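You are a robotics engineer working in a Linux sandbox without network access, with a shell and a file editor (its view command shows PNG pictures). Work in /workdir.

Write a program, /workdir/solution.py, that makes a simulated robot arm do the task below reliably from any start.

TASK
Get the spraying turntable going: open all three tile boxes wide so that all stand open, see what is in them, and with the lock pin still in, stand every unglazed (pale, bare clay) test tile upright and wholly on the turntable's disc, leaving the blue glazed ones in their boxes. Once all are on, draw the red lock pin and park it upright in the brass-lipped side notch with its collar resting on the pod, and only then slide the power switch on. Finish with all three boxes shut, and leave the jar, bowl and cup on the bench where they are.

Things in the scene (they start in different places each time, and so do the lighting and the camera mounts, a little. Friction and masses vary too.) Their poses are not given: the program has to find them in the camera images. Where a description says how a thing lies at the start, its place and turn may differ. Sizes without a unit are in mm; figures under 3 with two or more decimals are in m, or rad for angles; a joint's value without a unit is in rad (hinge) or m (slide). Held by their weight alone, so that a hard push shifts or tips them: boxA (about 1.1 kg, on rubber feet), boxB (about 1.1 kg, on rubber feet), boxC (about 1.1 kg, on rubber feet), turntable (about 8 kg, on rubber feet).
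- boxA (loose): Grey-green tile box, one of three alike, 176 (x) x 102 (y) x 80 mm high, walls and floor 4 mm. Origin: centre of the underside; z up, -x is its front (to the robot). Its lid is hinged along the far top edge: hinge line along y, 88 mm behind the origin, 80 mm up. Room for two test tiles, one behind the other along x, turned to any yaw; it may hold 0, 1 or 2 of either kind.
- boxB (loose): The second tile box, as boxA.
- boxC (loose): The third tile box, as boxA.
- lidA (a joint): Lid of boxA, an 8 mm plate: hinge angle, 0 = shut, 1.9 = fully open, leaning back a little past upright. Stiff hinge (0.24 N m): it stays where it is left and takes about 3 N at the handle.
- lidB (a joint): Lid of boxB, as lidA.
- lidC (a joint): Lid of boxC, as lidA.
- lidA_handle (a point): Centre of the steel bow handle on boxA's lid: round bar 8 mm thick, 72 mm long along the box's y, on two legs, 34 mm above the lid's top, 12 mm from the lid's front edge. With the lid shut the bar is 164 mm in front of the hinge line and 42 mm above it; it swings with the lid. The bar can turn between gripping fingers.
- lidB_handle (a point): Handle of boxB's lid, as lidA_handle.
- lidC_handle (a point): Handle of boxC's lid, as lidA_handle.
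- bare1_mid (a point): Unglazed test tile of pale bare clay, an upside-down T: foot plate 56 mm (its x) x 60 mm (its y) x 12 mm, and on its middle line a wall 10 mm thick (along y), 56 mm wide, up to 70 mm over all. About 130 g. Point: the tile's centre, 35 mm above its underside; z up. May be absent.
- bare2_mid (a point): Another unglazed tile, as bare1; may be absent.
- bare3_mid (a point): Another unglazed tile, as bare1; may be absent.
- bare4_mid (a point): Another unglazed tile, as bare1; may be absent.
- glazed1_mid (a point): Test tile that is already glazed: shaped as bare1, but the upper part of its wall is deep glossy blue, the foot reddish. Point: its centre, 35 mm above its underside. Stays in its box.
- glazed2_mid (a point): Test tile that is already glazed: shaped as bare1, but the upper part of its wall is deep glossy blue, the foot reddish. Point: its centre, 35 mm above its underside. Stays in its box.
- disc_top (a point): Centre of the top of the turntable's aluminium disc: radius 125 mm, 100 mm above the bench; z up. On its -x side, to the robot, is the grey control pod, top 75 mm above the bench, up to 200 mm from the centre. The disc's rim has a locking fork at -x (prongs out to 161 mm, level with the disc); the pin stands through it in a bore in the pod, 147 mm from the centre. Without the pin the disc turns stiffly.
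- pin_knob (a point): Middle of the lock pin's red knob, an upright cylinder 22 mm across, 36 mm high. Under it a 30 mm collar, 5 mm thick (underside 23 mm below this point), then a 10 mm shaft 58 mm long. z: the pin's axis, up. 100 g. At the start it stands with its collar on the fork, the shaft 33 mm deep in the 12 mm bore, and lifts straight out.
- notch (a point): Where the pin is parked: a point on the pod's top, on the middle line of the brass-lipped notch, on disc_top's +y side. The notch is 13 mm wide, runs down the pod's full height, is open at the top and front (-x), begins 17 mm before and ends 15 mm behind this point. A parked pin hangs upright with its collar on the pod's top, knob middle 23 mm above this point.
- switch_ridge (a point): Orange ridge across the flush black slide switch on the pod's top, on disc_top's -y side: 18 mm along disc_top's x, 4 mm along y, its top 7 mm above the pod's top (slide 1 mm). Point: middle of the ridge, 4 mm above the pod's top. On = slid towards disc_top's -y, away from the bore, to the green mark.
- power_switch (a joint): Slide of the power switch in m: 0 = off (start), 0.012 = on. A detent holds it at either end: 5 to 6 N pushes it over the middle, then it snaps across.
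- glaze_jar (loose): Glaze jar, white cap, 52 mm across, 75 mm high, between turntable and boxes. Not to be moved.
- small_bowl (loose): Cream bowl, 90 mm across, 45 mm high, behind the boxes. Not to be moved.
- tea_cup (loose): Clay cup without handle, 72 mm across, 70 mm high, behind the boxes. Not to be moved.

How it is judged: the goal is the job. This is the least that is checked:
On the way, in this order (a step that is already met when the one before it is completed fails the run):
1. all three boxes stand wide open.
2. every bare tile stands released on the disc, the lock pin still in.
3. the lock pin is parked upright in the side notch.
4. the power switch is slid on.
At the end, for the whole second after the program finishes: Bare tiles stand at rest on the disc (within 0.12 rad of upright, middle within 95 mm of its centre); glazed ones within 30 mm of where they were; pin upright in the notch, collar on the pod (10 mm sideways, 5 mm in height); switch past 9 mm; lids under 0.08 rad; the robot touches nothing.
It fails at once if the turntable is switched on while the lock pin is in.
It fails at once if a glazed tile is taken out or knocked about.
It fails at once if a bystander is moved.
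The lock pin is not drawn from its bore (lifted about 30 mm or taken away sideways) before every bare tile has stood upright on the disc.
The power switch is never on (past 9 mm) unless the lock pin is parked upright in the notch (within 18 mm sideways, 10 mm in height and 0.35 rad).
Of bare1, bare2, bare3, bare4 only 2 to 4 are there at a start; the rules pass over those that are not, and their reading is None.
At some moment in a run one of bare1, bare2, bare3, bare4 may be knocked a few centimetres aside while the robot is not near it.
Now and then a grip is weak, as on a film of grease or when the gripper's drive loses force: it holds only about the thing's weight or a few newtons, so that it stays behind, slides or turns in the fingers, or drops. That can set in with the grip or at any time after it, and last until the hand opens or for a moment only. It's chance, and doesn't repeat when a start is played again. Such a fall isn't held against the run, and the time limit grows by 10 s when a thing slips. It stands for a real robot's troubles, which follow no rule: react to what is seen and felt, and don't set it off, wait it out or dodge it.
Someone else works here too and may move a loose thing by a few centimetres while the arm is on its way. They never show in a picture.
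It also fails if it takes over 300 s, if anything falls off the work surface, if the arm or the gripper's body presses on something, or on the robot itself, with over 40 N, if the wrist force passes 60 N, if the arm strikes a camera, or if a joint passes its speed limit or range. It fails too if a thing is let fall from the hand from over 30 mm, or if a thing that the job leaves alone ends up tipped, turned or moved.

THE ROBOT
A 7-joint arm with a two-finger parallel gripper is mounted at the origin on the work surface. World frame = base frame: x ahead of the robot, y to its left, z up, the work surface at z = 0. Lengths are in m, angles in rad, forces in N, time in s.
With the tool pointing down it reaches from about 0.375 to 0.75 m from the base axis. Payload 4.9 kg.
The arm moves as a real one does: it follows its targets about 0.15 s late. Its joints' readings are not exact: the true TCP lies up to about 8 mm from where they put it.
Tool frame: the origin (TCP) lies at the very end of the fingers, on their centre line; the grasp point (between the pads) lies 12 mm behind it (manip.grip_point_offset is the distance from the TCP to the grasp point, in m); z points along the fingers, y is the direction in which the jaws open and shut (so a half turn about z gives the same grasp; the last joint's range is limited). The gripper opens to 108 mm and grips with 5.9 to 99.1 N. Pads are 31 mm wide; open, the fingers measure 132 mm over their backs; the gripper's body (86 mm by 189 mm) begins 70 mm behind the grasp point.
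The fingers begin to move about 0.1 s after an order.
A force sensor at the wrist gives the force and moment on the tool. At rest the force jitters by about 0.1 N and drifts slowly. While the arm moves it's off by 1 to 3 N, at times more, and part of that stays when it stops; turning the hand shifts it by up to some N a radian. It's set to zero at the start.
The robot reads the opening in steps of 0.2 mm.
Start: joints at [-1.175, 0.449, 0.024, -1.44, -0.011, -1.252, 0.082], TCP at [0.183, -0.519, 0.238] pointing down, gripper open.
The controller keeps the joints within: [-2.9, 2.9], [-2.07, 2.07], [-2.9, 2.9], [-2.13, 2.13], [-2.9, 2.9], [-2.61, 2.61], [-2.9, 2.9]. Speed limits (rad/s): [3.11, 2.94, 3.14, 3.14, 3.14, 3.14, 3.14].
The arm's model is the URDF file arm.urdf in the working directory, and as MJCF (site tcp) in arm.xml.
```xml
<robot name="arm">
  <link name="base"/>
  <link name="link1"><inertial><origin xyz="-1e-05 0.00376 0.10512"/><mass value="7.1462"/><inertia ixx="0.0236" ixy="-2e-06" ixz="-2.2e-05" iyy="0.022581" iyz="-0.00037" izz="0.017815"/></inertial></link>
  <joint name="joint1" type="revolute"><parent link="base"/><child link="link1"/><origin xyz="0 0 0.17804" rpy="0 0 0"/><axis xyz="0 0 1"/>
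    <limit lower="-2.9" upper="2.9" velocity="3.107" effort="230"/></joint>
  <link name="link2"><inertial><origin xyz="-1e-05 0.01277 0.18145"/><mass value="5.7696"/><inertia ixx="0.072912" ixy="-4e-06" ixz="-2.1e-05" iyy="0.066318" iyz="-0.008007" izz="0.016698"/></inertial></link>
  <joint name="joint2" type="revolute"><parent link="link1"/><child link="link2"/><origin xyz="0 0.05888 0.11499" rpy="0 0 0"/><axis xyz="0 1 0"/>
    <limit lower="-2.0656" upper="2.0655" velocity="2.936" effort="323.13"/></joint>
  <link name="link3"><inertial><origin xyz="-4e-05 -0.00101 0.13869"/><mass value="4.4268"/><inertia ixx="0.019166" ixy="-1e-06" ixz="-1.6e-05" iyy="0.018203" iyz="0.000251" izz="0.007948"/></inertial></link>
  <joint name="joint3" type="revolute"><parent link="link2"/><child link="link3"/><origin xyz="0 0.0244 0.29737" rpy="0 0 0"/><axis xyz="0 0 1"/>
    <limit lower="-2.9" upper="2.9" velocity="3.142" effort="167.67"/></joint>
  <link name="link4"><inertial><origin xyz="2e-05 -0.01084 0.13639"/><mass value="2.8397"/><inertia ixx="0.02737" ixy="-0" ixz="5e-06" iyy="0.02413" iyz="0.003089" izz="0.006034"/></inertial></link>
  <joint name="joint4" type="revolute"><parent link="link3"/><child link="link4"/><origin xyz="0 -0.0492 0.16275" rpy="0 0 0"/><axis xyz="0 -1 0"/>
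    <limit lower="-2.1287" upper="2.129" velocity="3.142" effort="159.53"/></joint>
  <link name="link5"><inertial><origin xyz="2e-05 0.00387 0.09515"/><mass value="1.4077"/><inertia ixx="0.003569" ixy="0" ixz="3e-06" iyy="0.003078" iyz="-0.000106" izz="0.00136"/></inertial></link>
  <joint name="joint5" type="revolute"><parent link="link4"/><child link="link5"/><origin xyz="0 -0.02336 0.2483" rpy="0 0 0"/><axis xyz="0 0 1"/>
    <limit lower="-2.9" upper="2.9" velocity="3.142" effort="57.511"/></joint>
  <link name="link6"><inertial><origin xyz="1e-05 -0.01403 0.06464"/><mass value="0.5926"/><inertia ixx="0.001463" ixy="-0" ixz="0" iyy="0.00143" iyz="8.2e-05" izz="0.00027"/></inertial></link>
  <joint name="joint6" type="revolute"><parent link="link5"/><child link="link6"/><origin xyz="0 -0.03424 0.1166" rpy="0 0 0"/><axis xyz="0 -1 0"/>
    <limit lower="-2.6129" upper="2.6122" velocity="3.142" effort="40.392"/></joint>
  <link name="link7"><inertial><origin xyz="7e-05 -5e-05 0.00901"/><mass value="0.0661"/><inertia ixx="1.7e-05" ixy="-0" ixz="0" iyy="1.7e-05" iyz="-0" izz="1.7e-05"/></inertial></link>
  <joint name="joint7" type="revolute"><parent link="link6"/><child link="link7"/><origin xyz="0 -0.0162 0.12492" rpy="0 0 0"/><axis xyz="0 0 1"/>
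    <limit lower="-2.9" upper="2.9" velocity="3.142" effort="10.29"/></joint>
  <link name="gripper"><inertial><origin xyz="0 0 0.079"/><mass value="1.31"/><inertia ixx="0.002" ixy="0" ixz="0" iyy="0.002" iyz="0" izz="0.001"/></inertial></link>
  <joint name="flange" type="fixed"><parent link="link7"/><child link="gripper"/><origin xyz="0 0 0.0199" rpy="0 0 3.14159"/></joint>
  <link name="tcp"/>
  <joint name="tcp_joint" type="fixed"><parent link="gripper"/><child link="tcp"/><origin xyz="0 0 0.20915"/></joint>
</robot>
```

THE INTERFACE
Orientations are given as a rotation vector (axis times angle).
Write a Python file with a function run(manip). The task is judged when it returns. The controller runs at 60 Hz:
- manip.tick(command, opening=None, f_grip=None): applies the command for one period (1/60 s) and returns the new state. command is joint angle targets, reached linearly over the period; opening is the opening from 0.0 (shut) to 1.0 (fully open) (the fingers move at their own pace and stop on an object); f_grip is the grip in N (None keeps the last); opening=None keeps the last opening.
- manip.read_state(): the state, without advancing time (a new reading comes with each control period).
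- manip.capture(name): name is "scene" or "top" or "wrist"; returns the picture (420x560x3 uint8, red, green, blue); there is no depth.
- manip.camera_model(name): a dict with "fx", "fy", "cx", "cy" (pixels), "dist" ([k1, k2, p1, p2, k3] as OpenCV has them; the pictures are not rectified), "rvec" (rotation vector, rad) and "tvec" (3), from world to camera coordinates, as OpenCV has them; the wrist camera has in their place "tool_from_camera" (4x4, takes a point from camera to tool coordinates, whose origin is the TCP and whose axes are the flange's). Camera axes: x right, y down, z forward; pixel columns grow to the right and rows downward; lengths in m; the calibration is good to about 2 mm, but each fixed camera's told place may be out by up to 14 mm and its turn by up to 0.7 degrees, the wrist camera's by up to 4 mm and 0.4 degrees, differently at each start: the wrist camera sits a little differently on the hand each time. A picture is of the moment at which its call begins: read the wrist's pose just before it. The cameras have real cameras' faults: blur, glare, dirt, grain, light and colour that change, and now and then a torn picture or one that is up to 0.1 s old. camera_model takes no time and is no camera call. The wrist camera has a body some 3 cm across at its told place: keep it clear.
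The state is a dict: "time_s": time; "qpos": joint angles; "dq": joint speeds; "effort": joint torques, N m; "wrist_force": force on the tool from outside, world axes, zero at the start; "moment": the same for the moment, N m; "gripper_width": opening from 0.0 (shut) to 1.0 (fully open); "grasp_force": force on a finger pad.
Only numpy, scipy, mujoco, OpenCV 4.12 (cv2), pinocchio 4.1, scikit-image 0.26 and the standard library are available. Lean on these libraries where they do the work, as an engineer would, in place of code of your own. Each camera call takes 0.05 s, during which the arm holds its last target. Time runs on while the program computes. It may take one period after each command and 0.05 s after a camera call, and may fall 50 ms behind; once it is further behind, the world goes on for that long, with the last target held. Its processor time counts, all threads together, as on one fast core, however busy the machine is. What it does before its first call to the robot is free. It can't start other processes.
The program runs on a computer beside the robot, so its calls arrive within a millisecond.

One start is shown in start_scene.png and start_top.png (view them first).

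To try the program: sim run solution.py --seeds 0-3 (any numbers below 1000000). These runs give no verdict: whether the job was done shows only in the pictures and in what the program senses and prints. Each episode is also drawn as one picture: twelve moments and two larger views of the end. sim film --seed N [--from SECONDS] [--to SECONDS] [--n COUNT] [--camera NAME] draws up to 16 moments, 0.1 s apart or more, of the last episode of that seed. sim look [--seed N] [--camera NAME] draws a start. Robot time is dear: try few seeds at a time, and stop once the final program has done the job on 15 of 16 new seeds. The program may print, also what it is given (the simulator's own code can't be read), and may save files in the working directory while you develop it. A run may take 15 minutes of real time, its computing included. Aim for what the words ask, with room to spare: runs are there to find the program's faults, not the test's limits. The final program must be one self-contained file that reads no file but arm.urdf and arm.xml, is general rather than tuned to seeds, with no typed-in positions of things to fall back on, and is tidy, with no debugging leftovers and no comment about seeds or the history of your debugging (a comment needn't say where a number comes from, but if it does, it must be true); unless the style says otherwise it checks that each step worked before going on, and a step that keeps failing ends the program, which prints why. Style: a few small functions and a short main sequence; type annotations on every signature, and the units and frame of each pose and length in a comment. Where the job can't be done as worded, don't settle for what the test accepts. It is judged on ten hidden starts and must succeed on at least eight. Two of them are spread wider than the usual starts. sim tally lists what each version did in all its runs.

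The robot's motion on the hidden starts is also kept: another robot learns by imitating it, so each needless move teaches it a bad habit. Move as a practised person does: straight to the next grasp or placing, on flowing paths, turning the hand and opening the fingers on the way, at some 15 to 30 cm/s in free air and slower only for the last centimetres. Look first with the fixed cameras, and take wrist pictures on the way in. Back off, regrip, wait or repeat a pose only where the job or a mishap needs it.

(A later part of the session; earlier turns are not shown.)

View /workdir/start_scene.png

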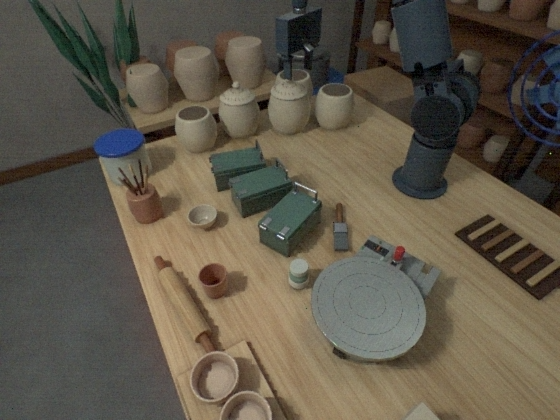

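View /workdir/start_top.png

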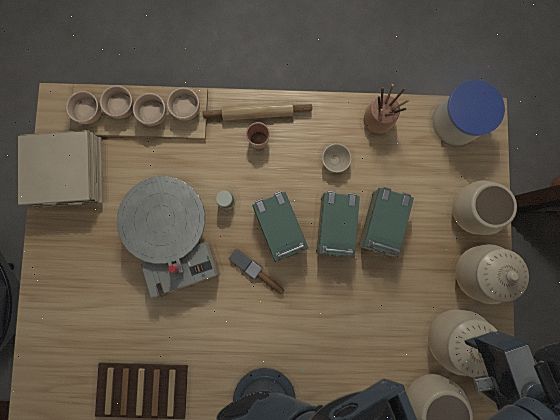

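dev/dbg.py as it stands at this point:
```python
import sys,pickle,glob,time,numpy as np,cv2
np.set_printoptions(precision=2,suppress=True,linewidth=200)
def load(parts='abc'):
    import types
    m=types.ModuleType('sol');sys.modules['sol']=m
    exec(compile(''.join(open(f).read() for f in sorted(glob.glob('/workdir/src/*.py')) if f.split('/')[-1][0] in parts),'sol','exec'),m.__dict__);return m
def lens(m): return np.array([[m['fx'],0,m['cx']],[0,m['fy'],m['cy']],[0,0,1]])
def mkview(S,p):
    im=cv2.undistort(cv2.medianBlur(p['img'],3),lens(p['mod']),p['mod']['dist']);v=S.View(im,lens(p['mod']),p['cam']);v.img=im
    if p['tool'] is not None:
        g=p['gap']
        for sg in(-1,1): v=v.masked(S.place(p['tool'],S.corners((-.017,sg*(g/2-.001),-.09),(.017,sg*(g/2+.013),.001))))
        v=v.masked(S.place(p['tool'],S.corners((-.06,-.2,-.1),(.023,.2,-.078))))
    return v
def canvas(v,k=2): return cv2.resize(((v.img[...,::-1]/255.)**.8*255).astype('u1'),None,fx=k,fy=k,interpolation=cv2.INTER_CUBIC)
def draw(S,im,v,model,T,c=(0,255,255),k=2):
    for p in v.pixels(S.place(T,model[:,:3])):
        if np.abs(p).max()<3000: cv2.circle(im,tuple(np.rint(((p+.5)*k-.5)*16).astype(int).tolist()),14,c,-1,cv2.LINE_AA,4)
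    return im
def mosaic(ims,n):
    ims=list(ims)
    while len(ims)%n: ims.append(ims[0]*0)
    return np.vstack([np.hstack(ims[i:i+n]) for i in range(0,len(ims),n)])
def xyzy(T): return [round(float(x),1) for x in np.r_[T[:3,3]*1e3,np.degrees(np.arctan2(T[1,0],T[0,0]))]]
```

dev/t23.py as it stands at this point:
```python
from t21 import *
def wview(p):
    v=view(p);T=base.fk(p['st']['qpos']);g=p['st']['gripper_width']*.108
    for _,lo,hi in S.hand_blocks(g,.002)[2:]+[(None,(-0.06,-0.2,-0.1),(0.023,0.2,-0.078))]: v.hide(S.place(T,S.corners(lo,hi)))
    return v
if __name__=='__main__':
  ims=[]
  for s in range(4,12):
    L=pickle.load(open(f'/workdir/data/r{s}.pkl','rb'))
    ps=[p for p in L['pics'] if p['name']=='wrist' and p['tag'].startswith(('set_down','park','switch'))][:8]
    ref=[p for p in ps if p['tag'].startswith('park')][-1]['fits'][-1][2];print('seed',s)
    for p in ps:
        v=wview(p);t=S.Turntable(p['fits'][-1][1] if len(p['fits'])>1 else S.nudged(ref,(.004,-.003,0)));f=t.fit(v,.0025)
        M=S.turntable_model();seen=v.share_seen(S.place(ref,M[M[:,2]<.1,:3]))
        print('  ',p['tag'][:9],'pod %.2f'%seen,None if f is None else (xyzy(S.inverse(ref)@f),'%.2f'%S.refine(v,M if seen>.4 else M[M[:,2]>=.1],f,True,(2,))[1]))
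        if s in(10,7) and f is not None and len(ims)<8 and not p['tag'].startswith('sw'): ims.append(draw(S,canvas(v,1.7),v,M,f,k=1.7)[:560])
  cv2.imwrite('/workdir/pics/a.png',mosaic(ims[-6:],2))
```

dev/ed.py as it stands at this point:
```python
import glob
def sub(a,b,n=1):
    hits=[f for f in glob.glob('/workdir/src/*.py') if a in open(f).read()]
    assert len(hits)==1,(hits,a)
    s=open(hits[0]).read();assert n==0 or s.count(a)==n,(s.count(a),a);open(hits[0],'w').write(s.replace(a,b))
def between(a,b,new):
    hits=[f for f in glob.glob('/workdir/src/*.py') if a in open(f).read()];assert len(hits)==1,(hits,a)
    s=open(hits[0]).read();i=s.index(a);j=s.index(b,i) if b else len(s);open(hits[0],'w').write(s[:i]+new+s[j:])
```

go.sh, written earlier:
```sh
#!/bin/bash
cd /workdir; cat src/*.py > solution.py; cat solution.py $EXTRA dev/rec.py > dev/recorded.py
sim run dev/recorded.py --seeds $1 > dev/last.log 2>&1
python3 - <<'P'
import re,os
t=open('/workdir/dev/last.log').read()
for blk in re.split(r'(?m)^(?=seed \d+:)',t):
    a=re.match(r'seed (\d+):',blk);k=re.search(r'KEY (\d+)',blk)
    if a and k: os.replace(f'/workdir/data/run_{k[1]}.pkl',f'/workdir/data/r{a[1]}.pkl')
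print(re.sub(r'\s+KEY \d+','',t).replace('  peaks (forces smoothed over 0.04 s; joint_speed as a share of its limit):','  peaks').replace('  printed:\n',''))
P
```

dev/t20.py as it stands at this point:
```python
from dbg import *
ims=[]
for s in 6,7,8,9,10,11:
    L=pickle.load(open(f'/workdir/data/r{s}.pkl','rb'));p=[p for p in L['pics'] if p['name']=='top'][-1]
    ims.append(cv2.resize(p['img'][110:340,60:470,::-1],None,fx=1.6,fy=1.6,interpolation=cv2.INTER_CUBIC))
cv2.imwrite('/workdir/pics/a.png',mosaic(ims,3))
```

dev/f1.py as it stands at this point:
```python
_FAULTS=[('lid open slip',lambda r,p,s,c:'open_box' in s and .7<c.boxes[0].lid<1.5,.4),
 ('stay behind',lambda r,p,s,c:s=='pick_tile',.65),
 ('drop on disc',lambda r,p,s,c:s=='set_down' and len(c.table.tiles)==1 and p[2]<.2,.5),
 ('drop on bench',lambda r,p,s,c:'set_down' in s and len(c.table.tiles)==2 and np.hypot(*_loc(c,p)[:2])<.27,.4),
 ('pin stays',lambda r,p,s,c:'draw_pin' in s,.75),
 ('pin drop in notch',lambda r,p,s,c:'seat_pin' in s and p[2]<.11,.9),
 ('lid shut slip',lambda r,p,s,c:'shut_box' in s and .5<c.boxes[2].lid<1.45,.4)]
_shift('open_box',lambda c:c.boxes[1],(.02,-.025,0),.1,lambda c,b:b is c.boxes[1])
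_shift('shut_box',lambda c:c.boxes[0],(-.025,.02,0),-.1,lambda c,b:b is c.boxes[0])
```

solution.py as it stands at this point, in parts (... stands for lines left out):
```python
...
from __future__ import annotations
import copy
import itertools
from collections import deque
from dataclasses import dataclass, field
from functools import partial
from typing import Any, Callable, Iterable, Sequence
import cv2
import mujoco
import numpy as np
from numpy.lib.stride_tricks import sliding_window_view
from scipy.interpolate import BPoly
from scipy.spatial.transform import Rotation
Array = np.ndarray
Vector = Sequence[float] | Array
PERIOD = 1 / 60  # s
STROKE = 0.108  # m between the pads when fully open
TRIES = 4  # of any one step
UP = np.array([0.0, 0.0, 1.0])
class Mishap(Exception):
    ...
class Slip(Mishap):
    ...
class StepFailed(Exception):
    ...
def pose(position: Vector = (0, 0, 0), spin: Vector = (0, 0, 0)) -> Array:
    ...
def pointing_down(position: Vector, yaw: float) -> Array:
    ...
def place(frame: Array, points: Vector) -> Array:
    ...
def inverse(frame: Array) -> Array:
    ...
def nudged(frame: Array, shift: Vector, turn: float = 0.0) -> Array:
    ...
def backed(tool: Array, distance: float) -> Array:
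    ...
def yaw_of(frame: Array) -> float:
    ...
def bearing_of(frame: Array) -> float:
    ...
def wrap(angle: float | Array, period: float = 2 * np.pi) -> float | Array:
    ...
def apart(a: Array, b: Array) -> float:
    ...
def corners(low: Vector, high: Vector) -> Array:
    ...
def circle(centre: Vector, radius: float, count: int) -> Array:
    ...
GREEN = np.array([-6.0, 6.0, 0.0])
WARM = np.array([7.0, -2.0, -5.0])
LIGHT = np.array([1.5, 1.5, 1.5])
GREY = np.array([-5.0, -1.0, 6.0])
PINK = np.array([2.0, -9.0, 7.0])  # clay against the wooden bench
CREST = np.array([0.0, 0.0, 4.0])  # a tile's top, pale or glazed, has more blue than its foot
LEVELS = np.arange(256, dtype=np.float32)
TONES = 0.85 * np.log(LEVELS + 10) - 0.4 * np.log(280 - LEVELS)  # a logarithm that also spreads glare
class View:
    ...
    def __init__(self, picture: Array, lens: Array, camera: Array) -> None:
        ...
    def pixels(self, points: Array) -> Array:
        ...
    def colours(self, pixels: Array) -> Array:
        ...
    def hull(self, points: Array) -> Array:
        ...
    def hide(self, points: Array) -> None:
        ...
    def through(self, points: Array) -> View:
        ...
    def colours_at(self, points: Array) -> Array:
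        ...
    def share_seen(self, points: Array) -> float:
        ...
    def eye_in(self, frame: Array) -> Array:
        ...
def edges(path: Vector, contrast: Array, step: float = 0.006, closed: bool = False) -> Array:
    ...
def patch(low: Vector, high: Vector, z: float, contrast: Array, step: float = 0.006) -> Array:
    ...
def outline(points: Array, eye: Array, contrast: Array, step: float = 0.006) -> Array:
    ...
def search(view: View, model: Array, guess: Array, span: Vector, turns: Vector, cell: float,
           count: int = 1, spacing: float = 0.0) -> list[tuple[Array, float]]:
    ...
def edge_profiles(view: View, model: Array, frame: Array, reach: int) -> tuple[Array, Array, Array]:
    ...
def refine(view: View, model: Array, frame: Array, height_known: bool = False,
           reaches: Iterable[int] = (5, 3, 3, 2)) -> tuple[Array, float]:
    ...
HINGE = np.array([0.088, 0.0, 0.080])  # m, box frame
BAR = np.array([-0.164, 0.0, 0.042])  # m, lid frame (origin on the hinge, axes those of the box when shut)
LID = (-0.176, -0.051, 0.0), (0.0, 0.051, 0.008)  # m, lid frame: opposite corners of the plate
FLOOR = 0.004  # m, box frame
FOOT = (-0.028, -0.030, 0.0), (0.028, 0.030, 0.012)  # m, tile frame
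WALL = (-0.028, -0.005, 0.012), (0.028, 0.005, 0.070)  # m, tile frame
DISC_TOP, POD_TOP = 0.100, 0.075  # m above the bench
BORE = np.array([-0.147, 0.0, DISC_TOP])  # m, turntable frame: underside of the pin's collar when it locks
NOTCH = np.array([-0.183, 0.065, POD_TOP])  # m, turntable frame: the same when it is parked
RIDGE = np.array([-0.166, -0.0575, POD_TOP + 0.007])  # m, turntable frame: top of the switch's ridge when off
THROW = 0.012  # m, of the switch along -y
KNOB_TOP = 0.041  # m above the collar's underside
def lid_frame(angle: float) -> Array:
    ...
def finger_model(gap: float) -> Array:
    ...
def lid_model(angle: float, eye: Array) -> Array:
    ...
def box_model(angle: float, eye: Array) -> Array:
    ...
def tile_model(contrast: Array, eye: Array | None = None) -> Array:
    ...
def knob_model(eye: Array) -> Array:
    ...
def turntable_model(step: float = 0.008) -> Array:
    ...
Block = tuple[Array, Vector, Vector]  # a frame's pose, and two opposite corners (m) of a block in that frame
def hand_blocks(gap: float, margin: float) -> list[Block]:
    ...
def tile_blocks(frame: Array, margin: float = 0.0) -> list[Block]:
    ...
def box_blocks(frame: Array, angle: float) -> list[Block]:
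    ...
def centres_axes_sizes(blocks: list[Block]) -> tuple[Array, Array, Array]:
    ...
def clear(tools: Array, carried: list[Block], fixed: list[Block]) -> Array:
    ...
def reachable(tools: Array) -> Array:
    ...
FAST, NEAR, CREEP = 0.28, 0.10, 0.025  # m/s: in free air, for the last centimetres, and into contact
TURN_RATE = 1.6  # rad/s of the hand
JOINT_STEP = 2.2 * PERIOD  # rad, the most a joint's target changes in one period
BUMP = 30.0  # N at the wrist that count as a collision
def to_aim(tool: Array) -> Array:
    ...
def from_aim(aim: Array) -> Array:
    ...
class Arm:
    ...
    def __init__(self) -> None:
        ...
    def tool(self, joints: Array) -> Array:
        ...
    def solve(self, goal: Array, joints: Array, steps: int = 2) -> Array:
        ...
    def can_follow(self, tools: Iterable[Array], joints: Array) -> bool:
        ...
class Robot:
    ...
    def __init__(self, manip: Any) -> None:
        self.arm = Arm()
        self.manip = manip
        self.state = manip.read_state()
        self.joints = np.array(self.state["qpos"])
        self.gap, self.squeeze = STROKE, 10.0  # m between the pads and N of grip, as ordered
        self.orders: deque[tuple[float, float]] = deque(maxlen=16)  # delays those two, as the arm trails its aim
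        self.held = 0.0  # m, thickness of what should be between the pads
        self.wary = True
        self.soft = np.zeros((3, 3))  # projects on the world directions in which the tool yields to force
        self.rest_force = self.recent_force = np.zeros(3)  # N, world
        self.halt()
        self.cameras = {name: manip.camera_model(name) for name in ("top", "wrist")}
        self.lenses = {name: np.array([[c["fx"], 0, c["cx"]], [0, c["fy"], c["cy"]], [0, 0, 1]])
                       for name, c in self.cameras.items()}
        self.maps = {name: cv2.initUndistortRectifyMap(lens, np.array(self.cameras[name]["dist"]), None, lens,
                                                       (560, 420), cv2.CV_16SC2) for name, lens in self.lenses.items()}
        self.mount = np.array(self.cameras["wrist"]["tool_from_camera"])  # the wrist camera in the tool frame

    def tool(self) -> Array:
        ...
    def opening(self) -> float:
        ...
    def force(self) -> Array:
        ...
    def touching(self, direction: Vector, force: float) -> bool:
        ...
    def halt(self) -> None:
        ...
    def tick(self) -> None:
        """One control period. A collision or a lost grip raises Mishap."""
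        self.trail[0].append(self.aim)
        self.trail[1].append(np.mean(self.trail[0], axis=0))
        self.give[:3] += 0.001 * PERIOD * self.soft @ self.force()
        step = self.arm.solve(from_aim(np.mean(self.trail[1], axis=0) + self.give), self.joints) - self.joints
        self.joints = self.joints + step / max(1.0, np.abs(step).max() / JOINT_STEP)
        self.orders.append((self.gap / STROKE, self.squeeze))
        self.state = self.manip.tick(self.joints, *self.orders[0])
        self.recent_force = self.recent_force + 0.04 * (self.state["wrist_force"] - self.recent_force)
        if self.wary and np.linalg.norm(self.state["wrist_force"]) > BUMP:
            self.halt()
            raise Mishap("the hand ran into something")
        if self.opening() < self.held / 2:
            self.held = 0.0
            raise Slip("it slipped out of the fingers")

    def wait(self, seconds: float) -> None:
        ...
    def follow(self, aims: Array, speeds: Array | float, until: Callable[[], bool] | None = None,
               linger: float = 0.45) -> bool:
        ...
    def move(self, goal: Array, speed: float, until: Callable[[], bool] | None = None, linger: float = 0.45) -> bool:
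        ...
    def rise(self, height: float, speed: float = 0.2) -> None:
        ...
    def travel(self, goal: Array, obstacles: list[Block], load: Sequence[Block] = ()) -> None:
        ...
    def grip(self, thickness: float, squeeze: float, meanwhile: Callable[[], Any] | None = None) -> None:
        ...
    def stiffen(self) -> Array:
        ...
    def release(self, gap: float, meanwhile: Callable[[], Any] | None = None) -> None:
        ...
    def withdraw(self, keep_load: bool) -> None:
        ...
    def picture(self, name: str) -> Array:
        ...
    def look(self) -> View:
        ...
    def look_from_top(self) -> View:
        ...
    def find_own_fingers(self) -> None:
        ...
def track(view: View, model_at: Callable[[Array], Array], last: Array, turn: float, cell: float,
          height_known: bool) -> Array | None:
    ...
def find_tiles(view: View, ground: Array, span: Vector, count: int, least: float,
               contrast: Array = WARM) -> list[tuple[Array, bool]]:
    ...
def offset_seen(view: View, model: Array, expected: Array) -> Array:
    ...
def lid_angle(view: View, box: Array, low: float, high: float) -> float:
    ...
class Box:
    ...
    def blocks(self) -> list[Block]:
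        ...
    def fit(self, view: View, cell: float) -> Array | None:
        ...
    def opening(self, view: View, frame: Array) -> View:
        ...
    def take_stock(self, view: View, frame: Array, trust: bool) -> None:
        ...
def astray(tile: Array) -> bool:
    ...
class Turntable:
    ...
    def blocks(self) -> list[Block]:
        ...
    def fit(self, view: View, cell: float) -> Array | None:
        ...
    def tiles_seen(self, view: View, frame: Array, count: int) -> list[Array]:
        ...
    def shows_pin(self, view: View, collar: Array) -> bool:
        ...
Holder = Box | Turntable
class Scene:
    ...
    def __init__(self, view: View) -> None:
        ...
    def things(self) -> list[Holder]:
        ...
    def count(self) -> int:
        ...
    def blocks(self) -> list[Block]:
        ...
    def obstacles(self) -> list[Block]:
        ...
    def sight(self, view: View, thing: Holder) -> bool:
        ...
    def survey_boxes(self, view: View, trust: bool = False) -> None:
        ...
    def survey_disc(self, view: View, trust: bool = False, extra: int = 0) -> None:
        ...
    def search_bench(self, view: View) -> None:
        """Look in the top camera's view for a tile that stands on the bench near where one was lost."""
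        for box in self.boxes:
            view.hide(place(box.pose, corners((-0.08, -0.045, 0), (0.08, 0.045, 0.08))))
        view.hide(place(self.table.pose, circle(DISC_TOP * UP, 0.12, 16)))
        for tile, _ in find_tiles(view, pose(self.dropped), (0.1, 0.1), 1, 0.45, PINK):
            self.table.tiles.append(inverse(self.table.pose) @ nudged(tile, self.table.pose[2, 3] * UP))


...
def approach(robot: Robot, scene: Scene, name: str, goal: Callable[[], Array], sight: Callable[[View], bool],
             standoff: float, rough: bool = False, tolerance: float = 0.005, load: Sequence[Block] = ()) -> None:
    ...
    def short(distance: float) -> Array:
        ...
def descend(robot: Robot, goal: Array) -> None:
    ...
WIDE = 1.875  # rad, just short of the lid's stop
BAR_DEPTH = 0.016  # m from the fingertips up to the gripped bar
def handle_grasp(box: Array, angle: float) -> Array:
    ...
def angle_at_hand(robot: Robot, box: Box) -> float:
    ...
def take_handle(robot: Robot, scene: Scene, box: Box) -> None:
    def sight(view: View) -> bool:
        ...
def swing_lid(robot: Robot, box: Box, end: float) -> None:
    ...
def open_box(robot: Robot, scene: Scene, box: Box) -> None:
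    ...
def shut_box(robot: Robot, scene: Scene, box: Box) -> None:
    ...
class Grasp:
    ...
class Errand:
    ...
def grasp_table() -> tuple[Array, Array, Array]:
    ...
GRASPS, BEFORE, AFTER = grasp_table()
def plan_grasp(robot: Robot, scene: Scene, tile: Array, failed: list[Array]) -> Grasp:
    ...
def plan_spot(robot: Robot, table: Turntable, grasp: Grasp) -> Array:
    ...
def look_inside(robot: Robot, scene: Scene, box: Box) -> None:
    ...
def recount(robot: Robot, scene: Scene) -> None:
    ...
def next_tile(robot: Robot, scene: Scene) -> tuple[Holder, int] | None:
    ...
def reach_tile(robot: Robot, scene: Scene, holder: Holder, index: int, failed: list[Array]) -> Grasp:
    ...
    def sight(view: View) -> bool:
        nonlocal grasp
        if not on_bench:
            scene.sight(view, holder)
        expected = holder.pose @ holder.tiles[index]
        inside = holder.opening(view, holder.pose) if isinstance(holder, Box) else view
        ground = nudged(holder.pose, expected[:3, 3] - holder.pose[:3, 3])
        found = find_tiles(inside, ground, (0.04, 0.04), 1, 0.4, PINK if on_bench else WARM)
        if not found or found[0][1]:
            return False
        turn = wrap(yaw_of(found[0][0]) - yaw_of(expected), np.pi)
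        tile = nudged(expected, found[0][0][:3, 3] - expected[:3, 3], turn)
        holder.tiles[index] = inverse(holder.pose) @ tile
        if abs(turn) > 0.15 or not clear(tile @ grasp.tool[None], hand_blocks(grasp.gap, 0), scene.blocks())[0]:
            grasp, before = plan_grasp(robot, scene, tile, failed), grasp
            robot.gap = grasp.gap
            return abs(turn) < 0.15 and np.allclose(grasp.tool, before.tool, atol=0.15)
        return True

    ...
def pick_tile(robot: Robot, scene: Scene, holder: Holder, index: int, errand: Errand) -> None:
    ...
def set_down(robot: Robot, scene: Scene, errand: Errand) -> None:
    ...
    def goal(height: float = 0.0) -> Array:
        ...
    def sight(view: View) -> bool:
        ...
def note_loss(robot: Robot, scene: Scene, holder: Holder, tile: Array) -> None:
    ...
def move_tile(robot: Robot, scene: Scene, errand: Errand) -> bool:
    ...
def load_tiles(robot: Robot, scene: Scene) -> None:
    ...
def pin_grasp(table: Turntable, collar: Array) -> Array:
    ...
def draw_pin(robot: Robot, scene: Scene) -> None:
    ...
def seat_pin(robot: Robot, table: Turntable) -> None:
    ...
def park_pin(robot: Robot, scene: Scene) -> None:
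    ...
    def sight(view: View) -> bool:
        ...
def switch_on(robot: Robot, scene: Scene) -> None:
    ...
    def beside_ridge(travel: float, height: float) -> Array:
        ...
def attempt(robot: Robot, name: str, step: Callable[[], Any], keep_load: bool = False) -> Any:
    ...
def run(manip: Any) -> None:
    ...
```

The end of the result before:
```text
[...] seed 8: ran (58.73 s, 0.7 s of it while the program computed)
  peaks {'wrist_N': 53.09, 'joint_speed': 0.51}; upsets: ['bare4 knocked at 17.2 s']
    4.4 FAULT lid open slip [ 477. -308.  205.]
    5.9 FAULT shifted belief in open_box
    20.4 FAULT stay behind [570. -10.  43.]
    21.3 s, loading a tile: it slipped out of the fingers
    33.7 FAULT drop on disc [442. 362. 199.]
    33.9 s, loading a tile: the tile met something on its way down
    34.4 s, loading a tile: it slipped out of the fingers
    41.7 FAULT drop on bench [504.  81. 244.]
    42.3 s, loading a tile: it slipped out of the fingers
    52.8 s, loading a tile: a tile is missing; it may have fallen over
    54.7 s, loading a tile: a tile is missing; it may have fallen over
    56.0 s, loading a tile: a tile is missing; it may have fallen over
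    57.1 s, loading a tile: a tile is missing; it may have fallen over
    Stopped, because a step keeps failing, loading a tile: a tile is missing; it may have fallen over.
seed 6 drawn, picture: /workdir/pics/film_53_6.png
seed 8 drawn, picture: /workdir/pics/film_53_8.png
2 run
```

```bash
cd /workdir && python3 dev/show.py 8 tk 33.55 34.5 2; python3 dev/show.py 8 ev 34 45 | cut -c1-150; python3 dev/show.py 6 ev 41 57 | grep -v 'n=17' | cut -c1-150; cat > dev/t20.py <<'E'
from dbg import *
ims=[]
for s in map(int,sys.argv[1].split(',')):
    L=pickle.load(open(f'/workdir/data/r{s}.pkl','rb'));p=[p for p in L['pics'] if p['name']=='top'][-1];k=float(sys.argv[2])
    ims.append(cv2.resize(p['img'][100:350,50:490,::-1],None,fx=k,fy=k,interpolation=cv2.INTER_CUBIC));cv2.putText(ims[-1],str(s),(5,25),0,.9,(0,0,255),2)
cv2.imwrite('/workdir/pics/a.png',mosaic(ims,int(sys.argv[3])))
E
cd dev; python3 t20.py 6,8 2.2 2
```

View /workdir/pics/a.png

```text
33.55 [441.6 362.4 201.5] [442.4 361.7 215.8] F [ 0.6  1.4 -0.1] w10.0/0 g22.0 set_down
33.58 [441.6 362.4 198.1] [442.4 361.7 212.6] F [ 1.2  1.7 -0.6] w10.0/0 g10.0 set_down
33.62 [441.6 362.4 194.5] [442.3 361.7 209.3] F [ 0.8  1.  -0.7] w10.0/0 g10.0 set_down
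33.65 [441.6 362.4 190.8] [442.2 361.7 205.8] F [ 1.2  1.3 -0.9] w10.0/0 g10.0 set_down
33.68 [441.6 362.4 186.9] [442.1 361.8 202.4] F [ 0.3  1.5 -0.7] w10.0/0 g10.0 set_down
33.72 [441.6 362.4 182.9] [442.1 361.9 198.8] F [ 0.6  1.1 -1. ] w10.0/0 g10.0 set_down
33.75 [441.6 362.4 178.7] [442.  362.  195.2] F [ 0.7  1.  -0.5] w10.0/15 g10.0 set_down
33.78 [441.6 362.4 174.5] [442.  362.1 191.4] F [ 0.6  1.3 -1. ] w10.0/15 g10.0 set_down
33.82 [441.6 362.4 170.2] [441.9 362.1 187.6] F [ 0.9  1.8 -1.2] w10.0/15 g10.0 set_down
33.85 [441.6 362.4 165.9] [441.9 362.2 183.6] F [1.2 0.9 0. ] w11.5/15 g0.0 set_down
33.88 [441.6 362.4 161.8] [441.9 362.3 179.5] F [1.3 0.9 0.2] w13.2/15 g0.0 set_down
33.92 [441.6 362.4 158. ] [441.9 362.3 175.4] F [ 1.   1.4 -0.3] w14.2/15 g0.0 set_down
33.95 [441.9 362.4 172.1] [441.9 362.4 171.2] F [ 0.5  0.7 -0.2] w14.6/15 g0.0 
33.98 [441.9 362.3 173.5] [442.1 362.5 167.9] F [-12.6   1.   98.6] w14.9/15 g50.9 
34.02 [441.9 362.3 173.8] [442.7 363.  168.1] F [-3.2  1.9 32.4] w14.9/15 g16.5 
34.05 [441.9 362.3 174.6] [442.8 363.2 168.7] F [1.2 1.8 0.6] w14.9/15 g0.0 
34.08 [441.9 362.3 175.8] [442.1 362.6 169.1] F [ 0.6  1.1 -0.7] w14.9/15 g0.0 
34.12 [441.9 362.3 177.4] [441.5 362.1 169.7] F [ 0.7  0.6 -0.2] w14.9/15 g0.0 
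34.15 [441.9 362.3 179.6] [441.3 361.8 170.7] F [ 0.3  0.5 -0.2] w14.9/15 g0.0 
34.18 [441.9 362.3 182.2] [441.3 361.8 172.1] F [ 0.5  1.  -0.6] w14.9/15 g0.0 
34.22 [441.9 362.3 185.1] [441.4 361.8 173.8] F [ 0.5  1.4 -0.8] w14.9/15 g0.0 
34.25 [441.9 362.3 188.3] [441.5 361.9 175.9] F [ 0.7  1.3 -0.5] w14.9/0 g0.0 
34.28 [441.9 362.3 191.7] [441.6 361.9 178.3] F [ 0.6  1.6 -0.7] w14.9/0 g0.0 
34.32 [441.9 362.3 195. ] [441.6 362.  181. ] F [ 1.   1.2 -0.2] w14.9/0 g0.0 
34.35 [441.9 362.3 198.3] [441.7 362.  184. ] F [ 0.9  1.  -0.8] w13.4/0 g0.0 recount
34.38 [441.8 362.1 201.8] [441.8 362.1 187.3] F [ 0.8  0.9 -0.6] w10.5/0 g0.0 recount
34.42 [441.5 361.5 205.5] [441.8 362.2 190.6] F [ 1.1  1.4 -0.1] w6.8/0 g0.0 recount
34.45 [440.8 360.2 209.3] [441.9 362.3 194.1] F [0.8 1.4 0.2] w3.4/0 g0.0 recount
34.48 [439.7 358.  213.4] [441.8 362.2 197.6] F [1.2 1.9 0.4] w1.7/0 g0.0 recount
 34.43 MISHAP in recount: it slipped out of the fingers
 35.87    pic19 top fit n=171 (483.3 -331.1 1.4 -45.8) score [0.64] agree 0.74
 35.87    pic19 top fit n=72 (512.0 -358.6 5.4 -33.2) score [0.7, 0.65] agree 0.89
 35.87    pic19 top fit n=72 (452.2 -300.4 5.4 -23.6) score [0.7, 0.65] agree 0.93
 35.87 find_tiles -> (39.8 1.5 -0.0 12.6)b (-43.7 -0.9 0.0 22.2)b [8 ms]
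 35.87    pic19 top fit n=171 (581.2 -206.3 1.9 -31.3) score [0.66] agree 0.86
 35.87    pic19 top fit n=72 (615.6 -225.9 5.9 -30.7) score [0.84, 0.83] agree 0.90
 35.87    pic19 top fit n=72 (544.4 -180.6 5.9 -36.2) score [0.84, 0.83] agree 0.92
 35.87 find_tiles -> (39.5 1.1 -0.0 0.6)G (-44.8 2.9 0.0 -4.9)G [8 ms]
 35.87    pic19 top fit n=172 (618.8 -37.2 1.1 -15.1) score [0.66] agree 0.77
 35.87 find_tiles ->  [4 ms]
 35.87    pic19 top fit n=42 (498.8 336.0 0.3 28.4) score [1.0] agree 1.00
 35.87    pic19 top fit n=72 (513.3 384.0 100.3 26.4) score [0.54, 0.43] agree 0.67
 35.87    pic19 top fit n=72 (457.6 357.9 100.3 121.5) score [0.54, 0.43] agree 0.60
 35.87 find_tiles -> (35.6 35.3 -0.0 -2.0)b (-25.8 38.9 -0.0 93.1)b [24 ms]
 35.87 plan_grasp -> tile (453.6 -285.0 5.4 -22.9) [0.0, 0.0, 0.0, 0.0, 32.0, 32.0] [4 ms]
 38.15    pic20 wrist fit n=172 (485.0 -314.8 1.4 -45.3) score [0.33] agree 0.60
 38.15    pic20 wrist fit n=72 (454.3 -287.1 5.4 -24.1) score [0.89] agree 0.73
 38.15 find_tiles -> (2.4 -1.4 -0.0 21.2)b [8 ms]
 39.20    pic21 top fit n=147 (498.4 336.5 0.3 28.4) score [0.86] agree 0.94
 39.20    pic21 top fit n=72 (514.9 384.2 100.3 24.0) score [0.54, 0.45] agree 0.67
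 39.20    pic21 top fit n=72 (457.2 358.3 100.3 121.2) score [0.54, 0.45] agree 0.58
 39.20 find_tiles -> (37.2 34.1 -0.0 -4.4)b (-25.8 38.8 -0.0 92.7)b [40 ms]
 39.95 plan_spot -> (35.0 -35.0 100.0 0.0) [0 ms]
 42.30 MISHAP in set_down/approach: it slipped out of the fingers
 42.30 MISHAP in set_down: it slipped out of the fingers
 43.67    pic22 top fit n=171 (483.0 -330.9 1.4 -45.9) score [0.65] agree 0.75
 43.67    pic22 top fit n=72 (511.7 -358.6 5.4 -32.9) score [0.71, 0.18] agree 0.92
 43.67 find_tiles -> (39.9 1.3 -0.0 12.9)b [12 ms]
 43.67    pic22 top fit n=171 (581.1 -206.3 1.9 -31.2) score [0.68] agree 0.85
 43.67    pic22 top fit n=72 (615.3 -226.1 5.9 -30.8) score [0.87, 0.84] agree 0.94
 43.67    pic22 top fit n=72 (544.6 -180.4 5.9 -36.0) score [0.87, 0.84] agree 0.93
 43.67 find_tiles -> (39.5 0.9 -0.0 0.4)G (-44.6 3.3 0.0 -4.8)G [12 ms]
 43.67    pic22 top fit n=172 (618.8 -37.4 1.1 -15.0) score [0.67] agree 0.79
 43.67 find_tiles ->  [4 ms]
 43.67    pic22 top fit n=42 (498.8 336.0 0.3 28.4) score [1.0] agree 1.00
 43.67    pic22 top fit n=72 (514.0 384.2 100.3 25.5) score [0.54, 0.46, 0.28] agree 0.68
 43.67    pic22 top fit n=72 (457.1 358.1 100.3 122.0) score [0.54, 0.46, 0.28] agree 0.61
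 43.67 find_tiles -> (36.2 35.2 -0.0 -2.9)b (-26.2 39.3 -0.0 93.6)b [32 ms]
 43.67 find_tiles ->  [24 ms]
 43.67 plan_grasp -> tile (513.9 -342.3 5.4 -32.4) [0.0, 0.0, -12.0, 0.0, 32.0, 32.0] [12 ms]
 41.54 MISHAP in set_down/approach: it slipped out of the fingers
 41.54 MISHAP in set_down: it slipped out of the fingers
 43.09    pic21 top fit n=72 (510.3 -264.7 5.8 48.1) score [0.79, 0.72] agree 0.74
 43.09    pic21 top fit n=72 (594.7 -277.0 5.8 16.1) score [0.79, 0.72] agree 0.77
 43.09 find_tiles -> (-44.8 2.4 -0.0 56.0)b (40.4 1.9 -0.0 24.0)G [12 ms]
 43.09 find_tiles ->  [4 ms]
 43.09    pic21 top fit n=72 (528.0 75.3 5.1 174.6) score [0.69, 0.23] agree 0.80
 43.09 find_tiles -> (40.1 -0.3 -0.0 150.0)G [8 ms]
 43.09    pic21 top fit n=147 (516.1 392.8 1.8 36.4) score [0.6] agree 0.98
 43.09    pic21 top fit n=72 (477.3 412.2 101.8 36.1) score [0.75, 0.69, 0.26] agree 0.85
 43.09    pic21 top fit n=72 (522.4 443.8 101.8 34.6) score [0.75, 0.69, 0.26] agree 0.78
 43.09 find_tiles -> (-19.7 38.6 -0.0 -0.4)b (35.3 37.3 -0.0 -1.8)b [32 ms]
 43.09    pic21 top fit n=72 (627.2 236.0 0.0 131.8) score [0.42] agree 0.44
 43.09 find_tiles ->  [24 ms]
 43.09 plan_grasp -> tile (513.0 -251.6 5.8 46.9) [0.0, 0.0, 0.0, 0.0, 32.0, 32.0] [8 ms]
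 45.47    pic22 wrist fit n=72 (515.0 -252.8 5.8 49.8) score [0.85] agree 0.71
 45.47 find_tiles -> (2.2 0.1 -0.0 58.4)b [8 ms]
 46.52    pic23 top fit n=147 (516.1 392.8 1.8 36.5) score [0.82] agree 0.79
 46.52    pic23 top fit n=72 (477.1 412.1 101.8 36.5) score [0.77, 0.66] agree 0.85
 46.52    pic23 top fit n=72 (522.2 444.0 101.8 33.7) score [0.77, 0.66] agree 0.71
 46.52 find_tiles -> (-19.9 38.7 -0.0 -0.1)b (35.4 37.5 -0.0 -2.9)b [40 ms]
 47.25 plan_spot -> (35.0 -35.0 100.0 90.0) [3 ms]
 50.12    pic24 wrist fit n=147 (514.3 402.7 0.7 37.2) score [0.6] agree 0.76
 51.53    pic25 top fit n=72 (594.7 -277.0 5.8 17.1) score [0.71, 0.22] agree 0.83
 51.53 find_tiles -> (39.3 1.8 -0.0 25.2)G [12 ms]
 51.53 find_tiles ->  [4 ms]
 51.53    pic25 top fit n=72 (528.9 75.3 5.1 175.5) score [0.75, 0.24] agree 0.80
 51.53 find_tiles -> (39.2 -0.9 -0.0 150.8)G [8 ms]
 54.18    pic26 top fit n=72 (594.0 -276.6 5.8 15.1) score [0.72, 0.25] agree 0.86
 54.18 find_tiles -> (39.8 2.0 -0.0 23.0)G [8 ms]
 54.18 find_tiles ->  [4 ms]
 54.18    pic26 top fit n=72 (528.4 74.8 5.1 175.7) score [0.68, 0.19] agree 0.80
 54.18 find_tiles -> (38.3 -0.8 -0.0 151.1)G [8 ms]
 54.18    pic26 top fit n=147 (516.3 392.7 1.8 36.4) score [0.62] agree 0.98
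 54.18    pic26 top fit n=72 (560.7 385.6 101.8 126.1) score [0.74, 0.74, 0.62, 0.27] agree 0.92
 54.18    pic26 top fit n=72 (477.6 412.3 101.8 35.0) score [0.74, 0.74, 0.62, 0.27] agree 0.86
 54.18    pic26 top fit n=72 (522.0 443.3 101.8 33.6) score [0.74, 0.74, 0.62, 0.27] agree 0.74
 54.18 find_tiles -> (31.5 -32.0 -0.0 89.7)b (-19.6 38.8 -0.0 -1.4)b (34.6 37.3 -0.0 -2.7)b [40 ms]
 54.18    pic26 top fit n=72 (631.2 230.0 -0.0 136.2) score [0.42] agree 0.61
 54.18 find_tiles -> (89.1 -81.4 -0.0 136.2)b [20 ms]
 54.18 plan_grasp -> tile (631.2 230.0 1.8 136.2) [-10.0, 0.0, -24.0, 180.0, 32.0, 32.0] [8 ms]
 55.94    pic27 wrist fit n=72 (633.1 246.9 1.8 132.6) score [0.39] agree 0.41
 55.94 find_tiles ->  [8 ms]
 56.09    pic28 wrist fit n=72 (632.9 247.1 1.8 132.7) score [0.34] agree 0.38
 56.09 find_tiles ->  [12 ms]
 56.24    pic29 wrist fit n=72 (652.6 256.4 1.8 60.3) score [0.31] agree 0.18
 56.24 find_tiles ->  [4 ms]
 56.39    pic30 wrist fit n=72 (646.9 209.3 1.8 -173.3) score [0.31] agree 0.25
 56.39 find_tiles ->  [8 ms]
 56.54    pic31 wrist fit n=72 (666.1 241.8 1.8 35.9) score [0.3] agree 0.23
 56.54 find_tiles ->  [12 ms]
 56.69 find_tiles ->  [4 ms]
 56.84 MISHAP in pick_tile/approach: the wrist camera gives no steady fix on the tile
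 56.84 MISHAP in pick_tile: the wrist camera gives no steady fix on the tile
```

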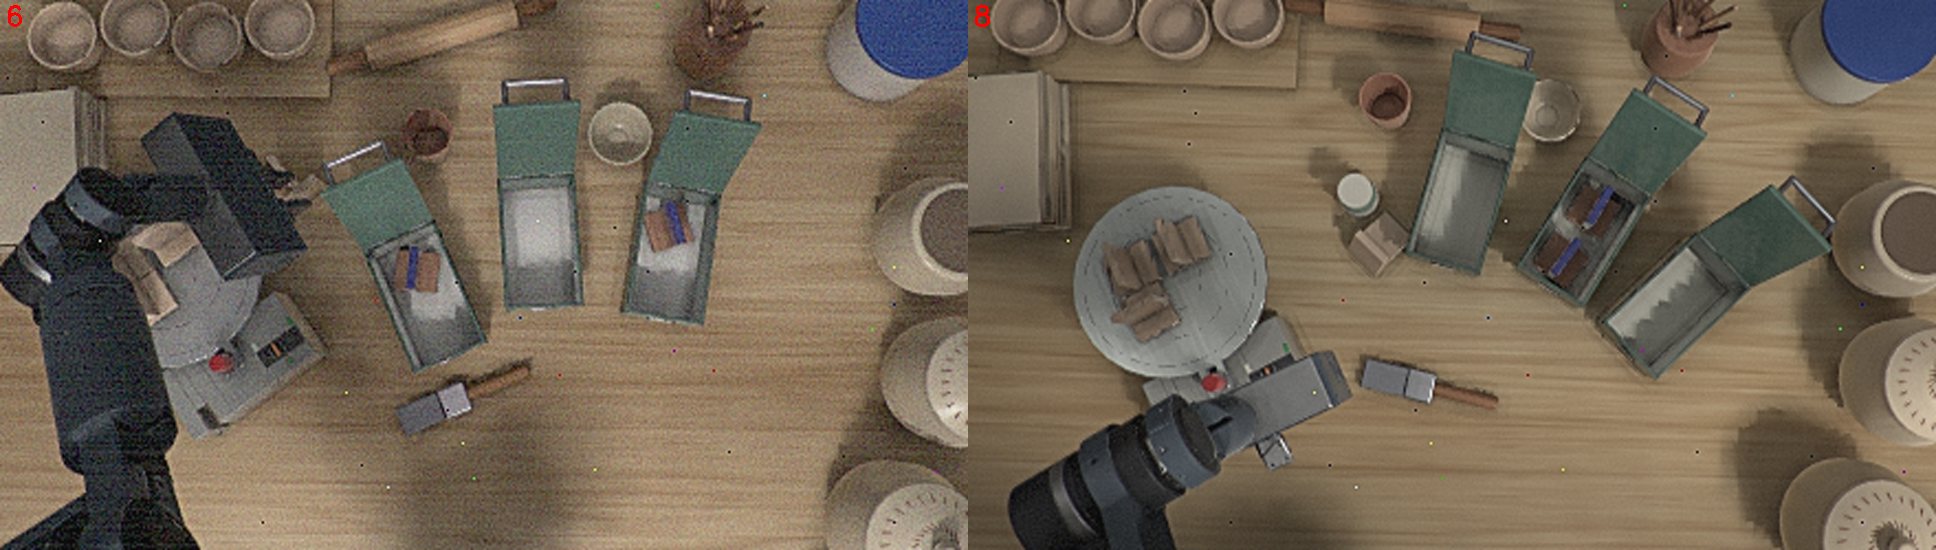

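```bash
cd /workdir/dev && cat > t26.py <<'E'
from t23 import *
ims=[]
for s,idx,c in (8,(22,-3),(.55,.13)),(6,(21,26,27,29),(.63,.235)):
    L=pickle.load(open(f'/workdir/data/r{s}.pkl','rb'))
    for i in idx:
        p=L['pics'][i];v=view(p) if p['name']=='top' else wview(p);g=S.pose((*c,0));out=[]
        for con in S.PINK,S.GREY,-S.GREEN,(S.PINK-S.LIGHT),(S.PINK+S.GREY)*.75,S.PINK*2:
            r=S.search(v,S.tile_model(con),g,(.1,.1),np.arange(15)*np.pi/15,.0025,2,.055);t,a=S.refine(v,S.tile_model(con,v.eye_in(r[0][0])),r[0][0],True,(4,3,2))
            out.append('%s %.2f/%.2f a%.2f'%(np.array(xyzy(t))[[0,1,3]].round(),r[0][1],r[1][1],a))
        print(s,i,p['name'],*out,sep=' | ')
        if p['name']=='top': u=v.pixels(g[:3,3]).astype(int);ims.append(cv2.resize(v.img[u[1]-42:u[1]+42,u[0]-56:u[0]+56,::-1],(560,420),interpolation=cv2.INTER_CUBIC))
        else: ims.append(v.img[...,::-1])
cv2.imwrite('/workdir/pics/a.png',mosaic(ims,3))
E
python3 t26.py
```

View /workdir/pics/a.png

```text
8 | 22 | top | [555.  84.  46.] 0.46/0.26 a0.72 | [552.  81.  46.] 0.42/0.40 a0.58 | [554.  82.  48.] 0.42/0.26 a0.39 | [548.  77.  46.] 0.53/0.44 a0.62 | [555.  83.  46.] 0.47/0.41 a0.71 | [555.  84.  46.] 0.56/0.38 a0.72
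8 | -3 | top | [555.  83.  46.] 0.43/0.27 a0.72 | [633. 110. -10.] 0.40/0.40 a0.39 | [552.  80.  48.] 0.37/0.27 a0.40 | [548.  77.  45.] 0.49/0.43 a0.61 | [555.  83.  46.] 0.45/0.43 a0.72 | [555.  83.  46.] 0.54/0.41 a0.72
6 | 21 | top | [626. 238. 131.] 0.45/0.43 a0.51 | [685. 146. 115.] 0.48/0.47 a0.60 | [635. 228. 131.] 0.43/0.34 a0.51 | [627. 237. 132.] 0.46/0.42 a0.47 | [685. 146. 115.] 0.50/0.49 a0.60 | [624. 240. 131.] 0.52/0.51 a0.56
6 | 26 | top | [658. 257.  43.] 0.51/0.41 a0.68 | [660. 259.  44.] 0.47/0.43 a0.62 | [657. 255.  45.] 0.45/0.35 a0.53 | [657. 256.  44.] 0.51/0.42 a0.62 | [660. 259.  44.] 0.53/0.45 a0.72 | [658. 258.  42.] 0.62/0.48 a0.69
6 | 27 | wrist | [614. 162. 169.] 0.41/0.39 a0.29 | [613. 162. 167.] 0.47/0.40 a0.19 | [633. 247. 133.] 0.36/0.36 a0.37 | [614. 171. 135.] 0.48/0.45 a0.17 | [613. 162. 169.] 0.51/0.40 a0.31 | [614. 162. 169.] 0.50/0.44 a0.35
6 | 29 | wrist | [613. 160. 167.] 0.39/0.33 a0.14 | [606. 137. 168.] 0.48/0.32 a0.24 | [602. 169. 173.] 0.35/0.33 a0.15 | [681. 255.  96.] 0.46/0.45 a0.25 | [606. 138. 168.] 0.50/0.36 a0.26 | [614. 160. 166.] 0.50/0.41 a0.22
```

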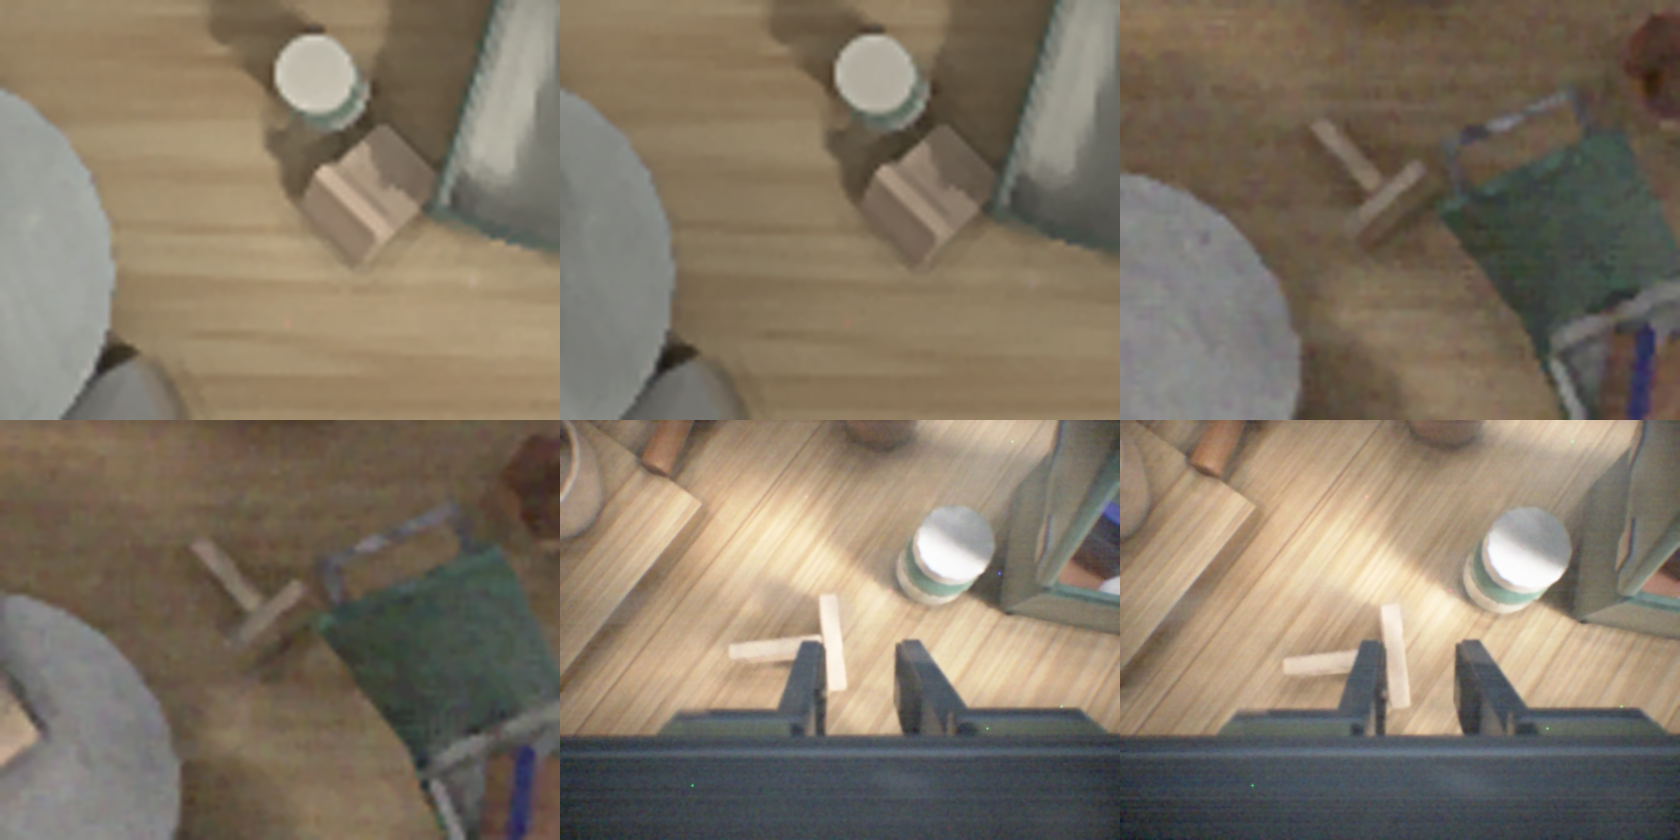

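```bash
cd /workdir/dev && python3 - <<'E'
from ed import *
sub('''            self.held = 0.0
            raise Slip''','''            self.held = 0.0
            if self.aim[2] < self.tool()[2, 3]:
                self.halt()
            raise Slip''')
sub('pose(self.dropped), (0.1, 0.1), 1, 0.45, PINK)','pose(self.dropped), (0.12, 0.12), 1, 0.48, PINK)')
sub('find_tiles(inside, ground, (0.04, 0.04), 1, 0.4, PINK if on_bench else WARM)','find_tiles(inside, ground, (0.04, 0.04), 1, *((0.47, PINK) if on_bench else (0.4, WARM)))')
E
cat > f1.py <<'E'
_FAULTS=[('lid open slip',lambda r,p,s,c:'open_box' in s and .12<c.boxes[0].lid<1.5,.35),
 ('lid open slip 2',lambda r,p,s,c:'open_box' in s and .5<c.boxes[2].lid<1.5,.6),
 ('drop on disc',lambda r,p,s,c:s.startswith('set_down') and len(c.table.tiles)==1 and p[2]<.24 and r.aim[2]<p[2]-.01,.12),
 ('drop on bench',lambda r,p,s,c:'set_down' in s and len(c.table.tiles)==2 and np.hypot(*_loc(c,p)[:2])<.255,.12),
 ('pin stays',lambda r,p,s,c:'draw_pin' in s,.75),
 ('pin drop in notch',lambda r,p,s,c:'seat_pin' in s and p[2]<.11,.9),
 ('lid shut slip',lambda r,p,s,c:'shut_box' in s and .3<c.boxes[2].lid<.8,.5)]
_shift('shut_box',lambda c:c.boxes[0],(-.025,.02,0),-.1,lambda c,b:b is c.boxes[0])
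E
cd .. && EXTRA="dev/fault_base.py dev/f1.py" dev/go.sh 8 2>&1 | cut -c1-260; cd dev; python3 t20.py 8 2.2 1
```

```text
seed 8: ran (50.81 s, 0.51 s of it while the program computed)
  peaks {'wrist_N': 12.33, 'joint_speed': 0.51}; upsets: ['bare4 knocked at 17.2 s']
    3.8 FAULT lid open slip [ 436. -266.  127.]
    15.1 FAULT lid open slip 2 [580. -17. 183.]
    20.7 s, loading a tile: it slipped out of the fingers
    32.3 FAULT drop on disc [445. 355. 240.]
    32.7 s, loading a tile: it slipped out of the fingers
    40.1 FAULT drop on bench [505.  95. 245.]
    40.5 s, loading a tile: it slipped out of the fingers
    44.4 s, loading a tile: the wrist camera gives no steady fix on the tile
    49.3 s, loading a tile: the wrist camera gives no steady fix on the tile
    Stopped, because a step keeps failing, loading a tile: the wrist camera gives no steady fix on the tile.
seed 8 drawn, picture: /workdir/pics/film_54_8.png
1 run
```

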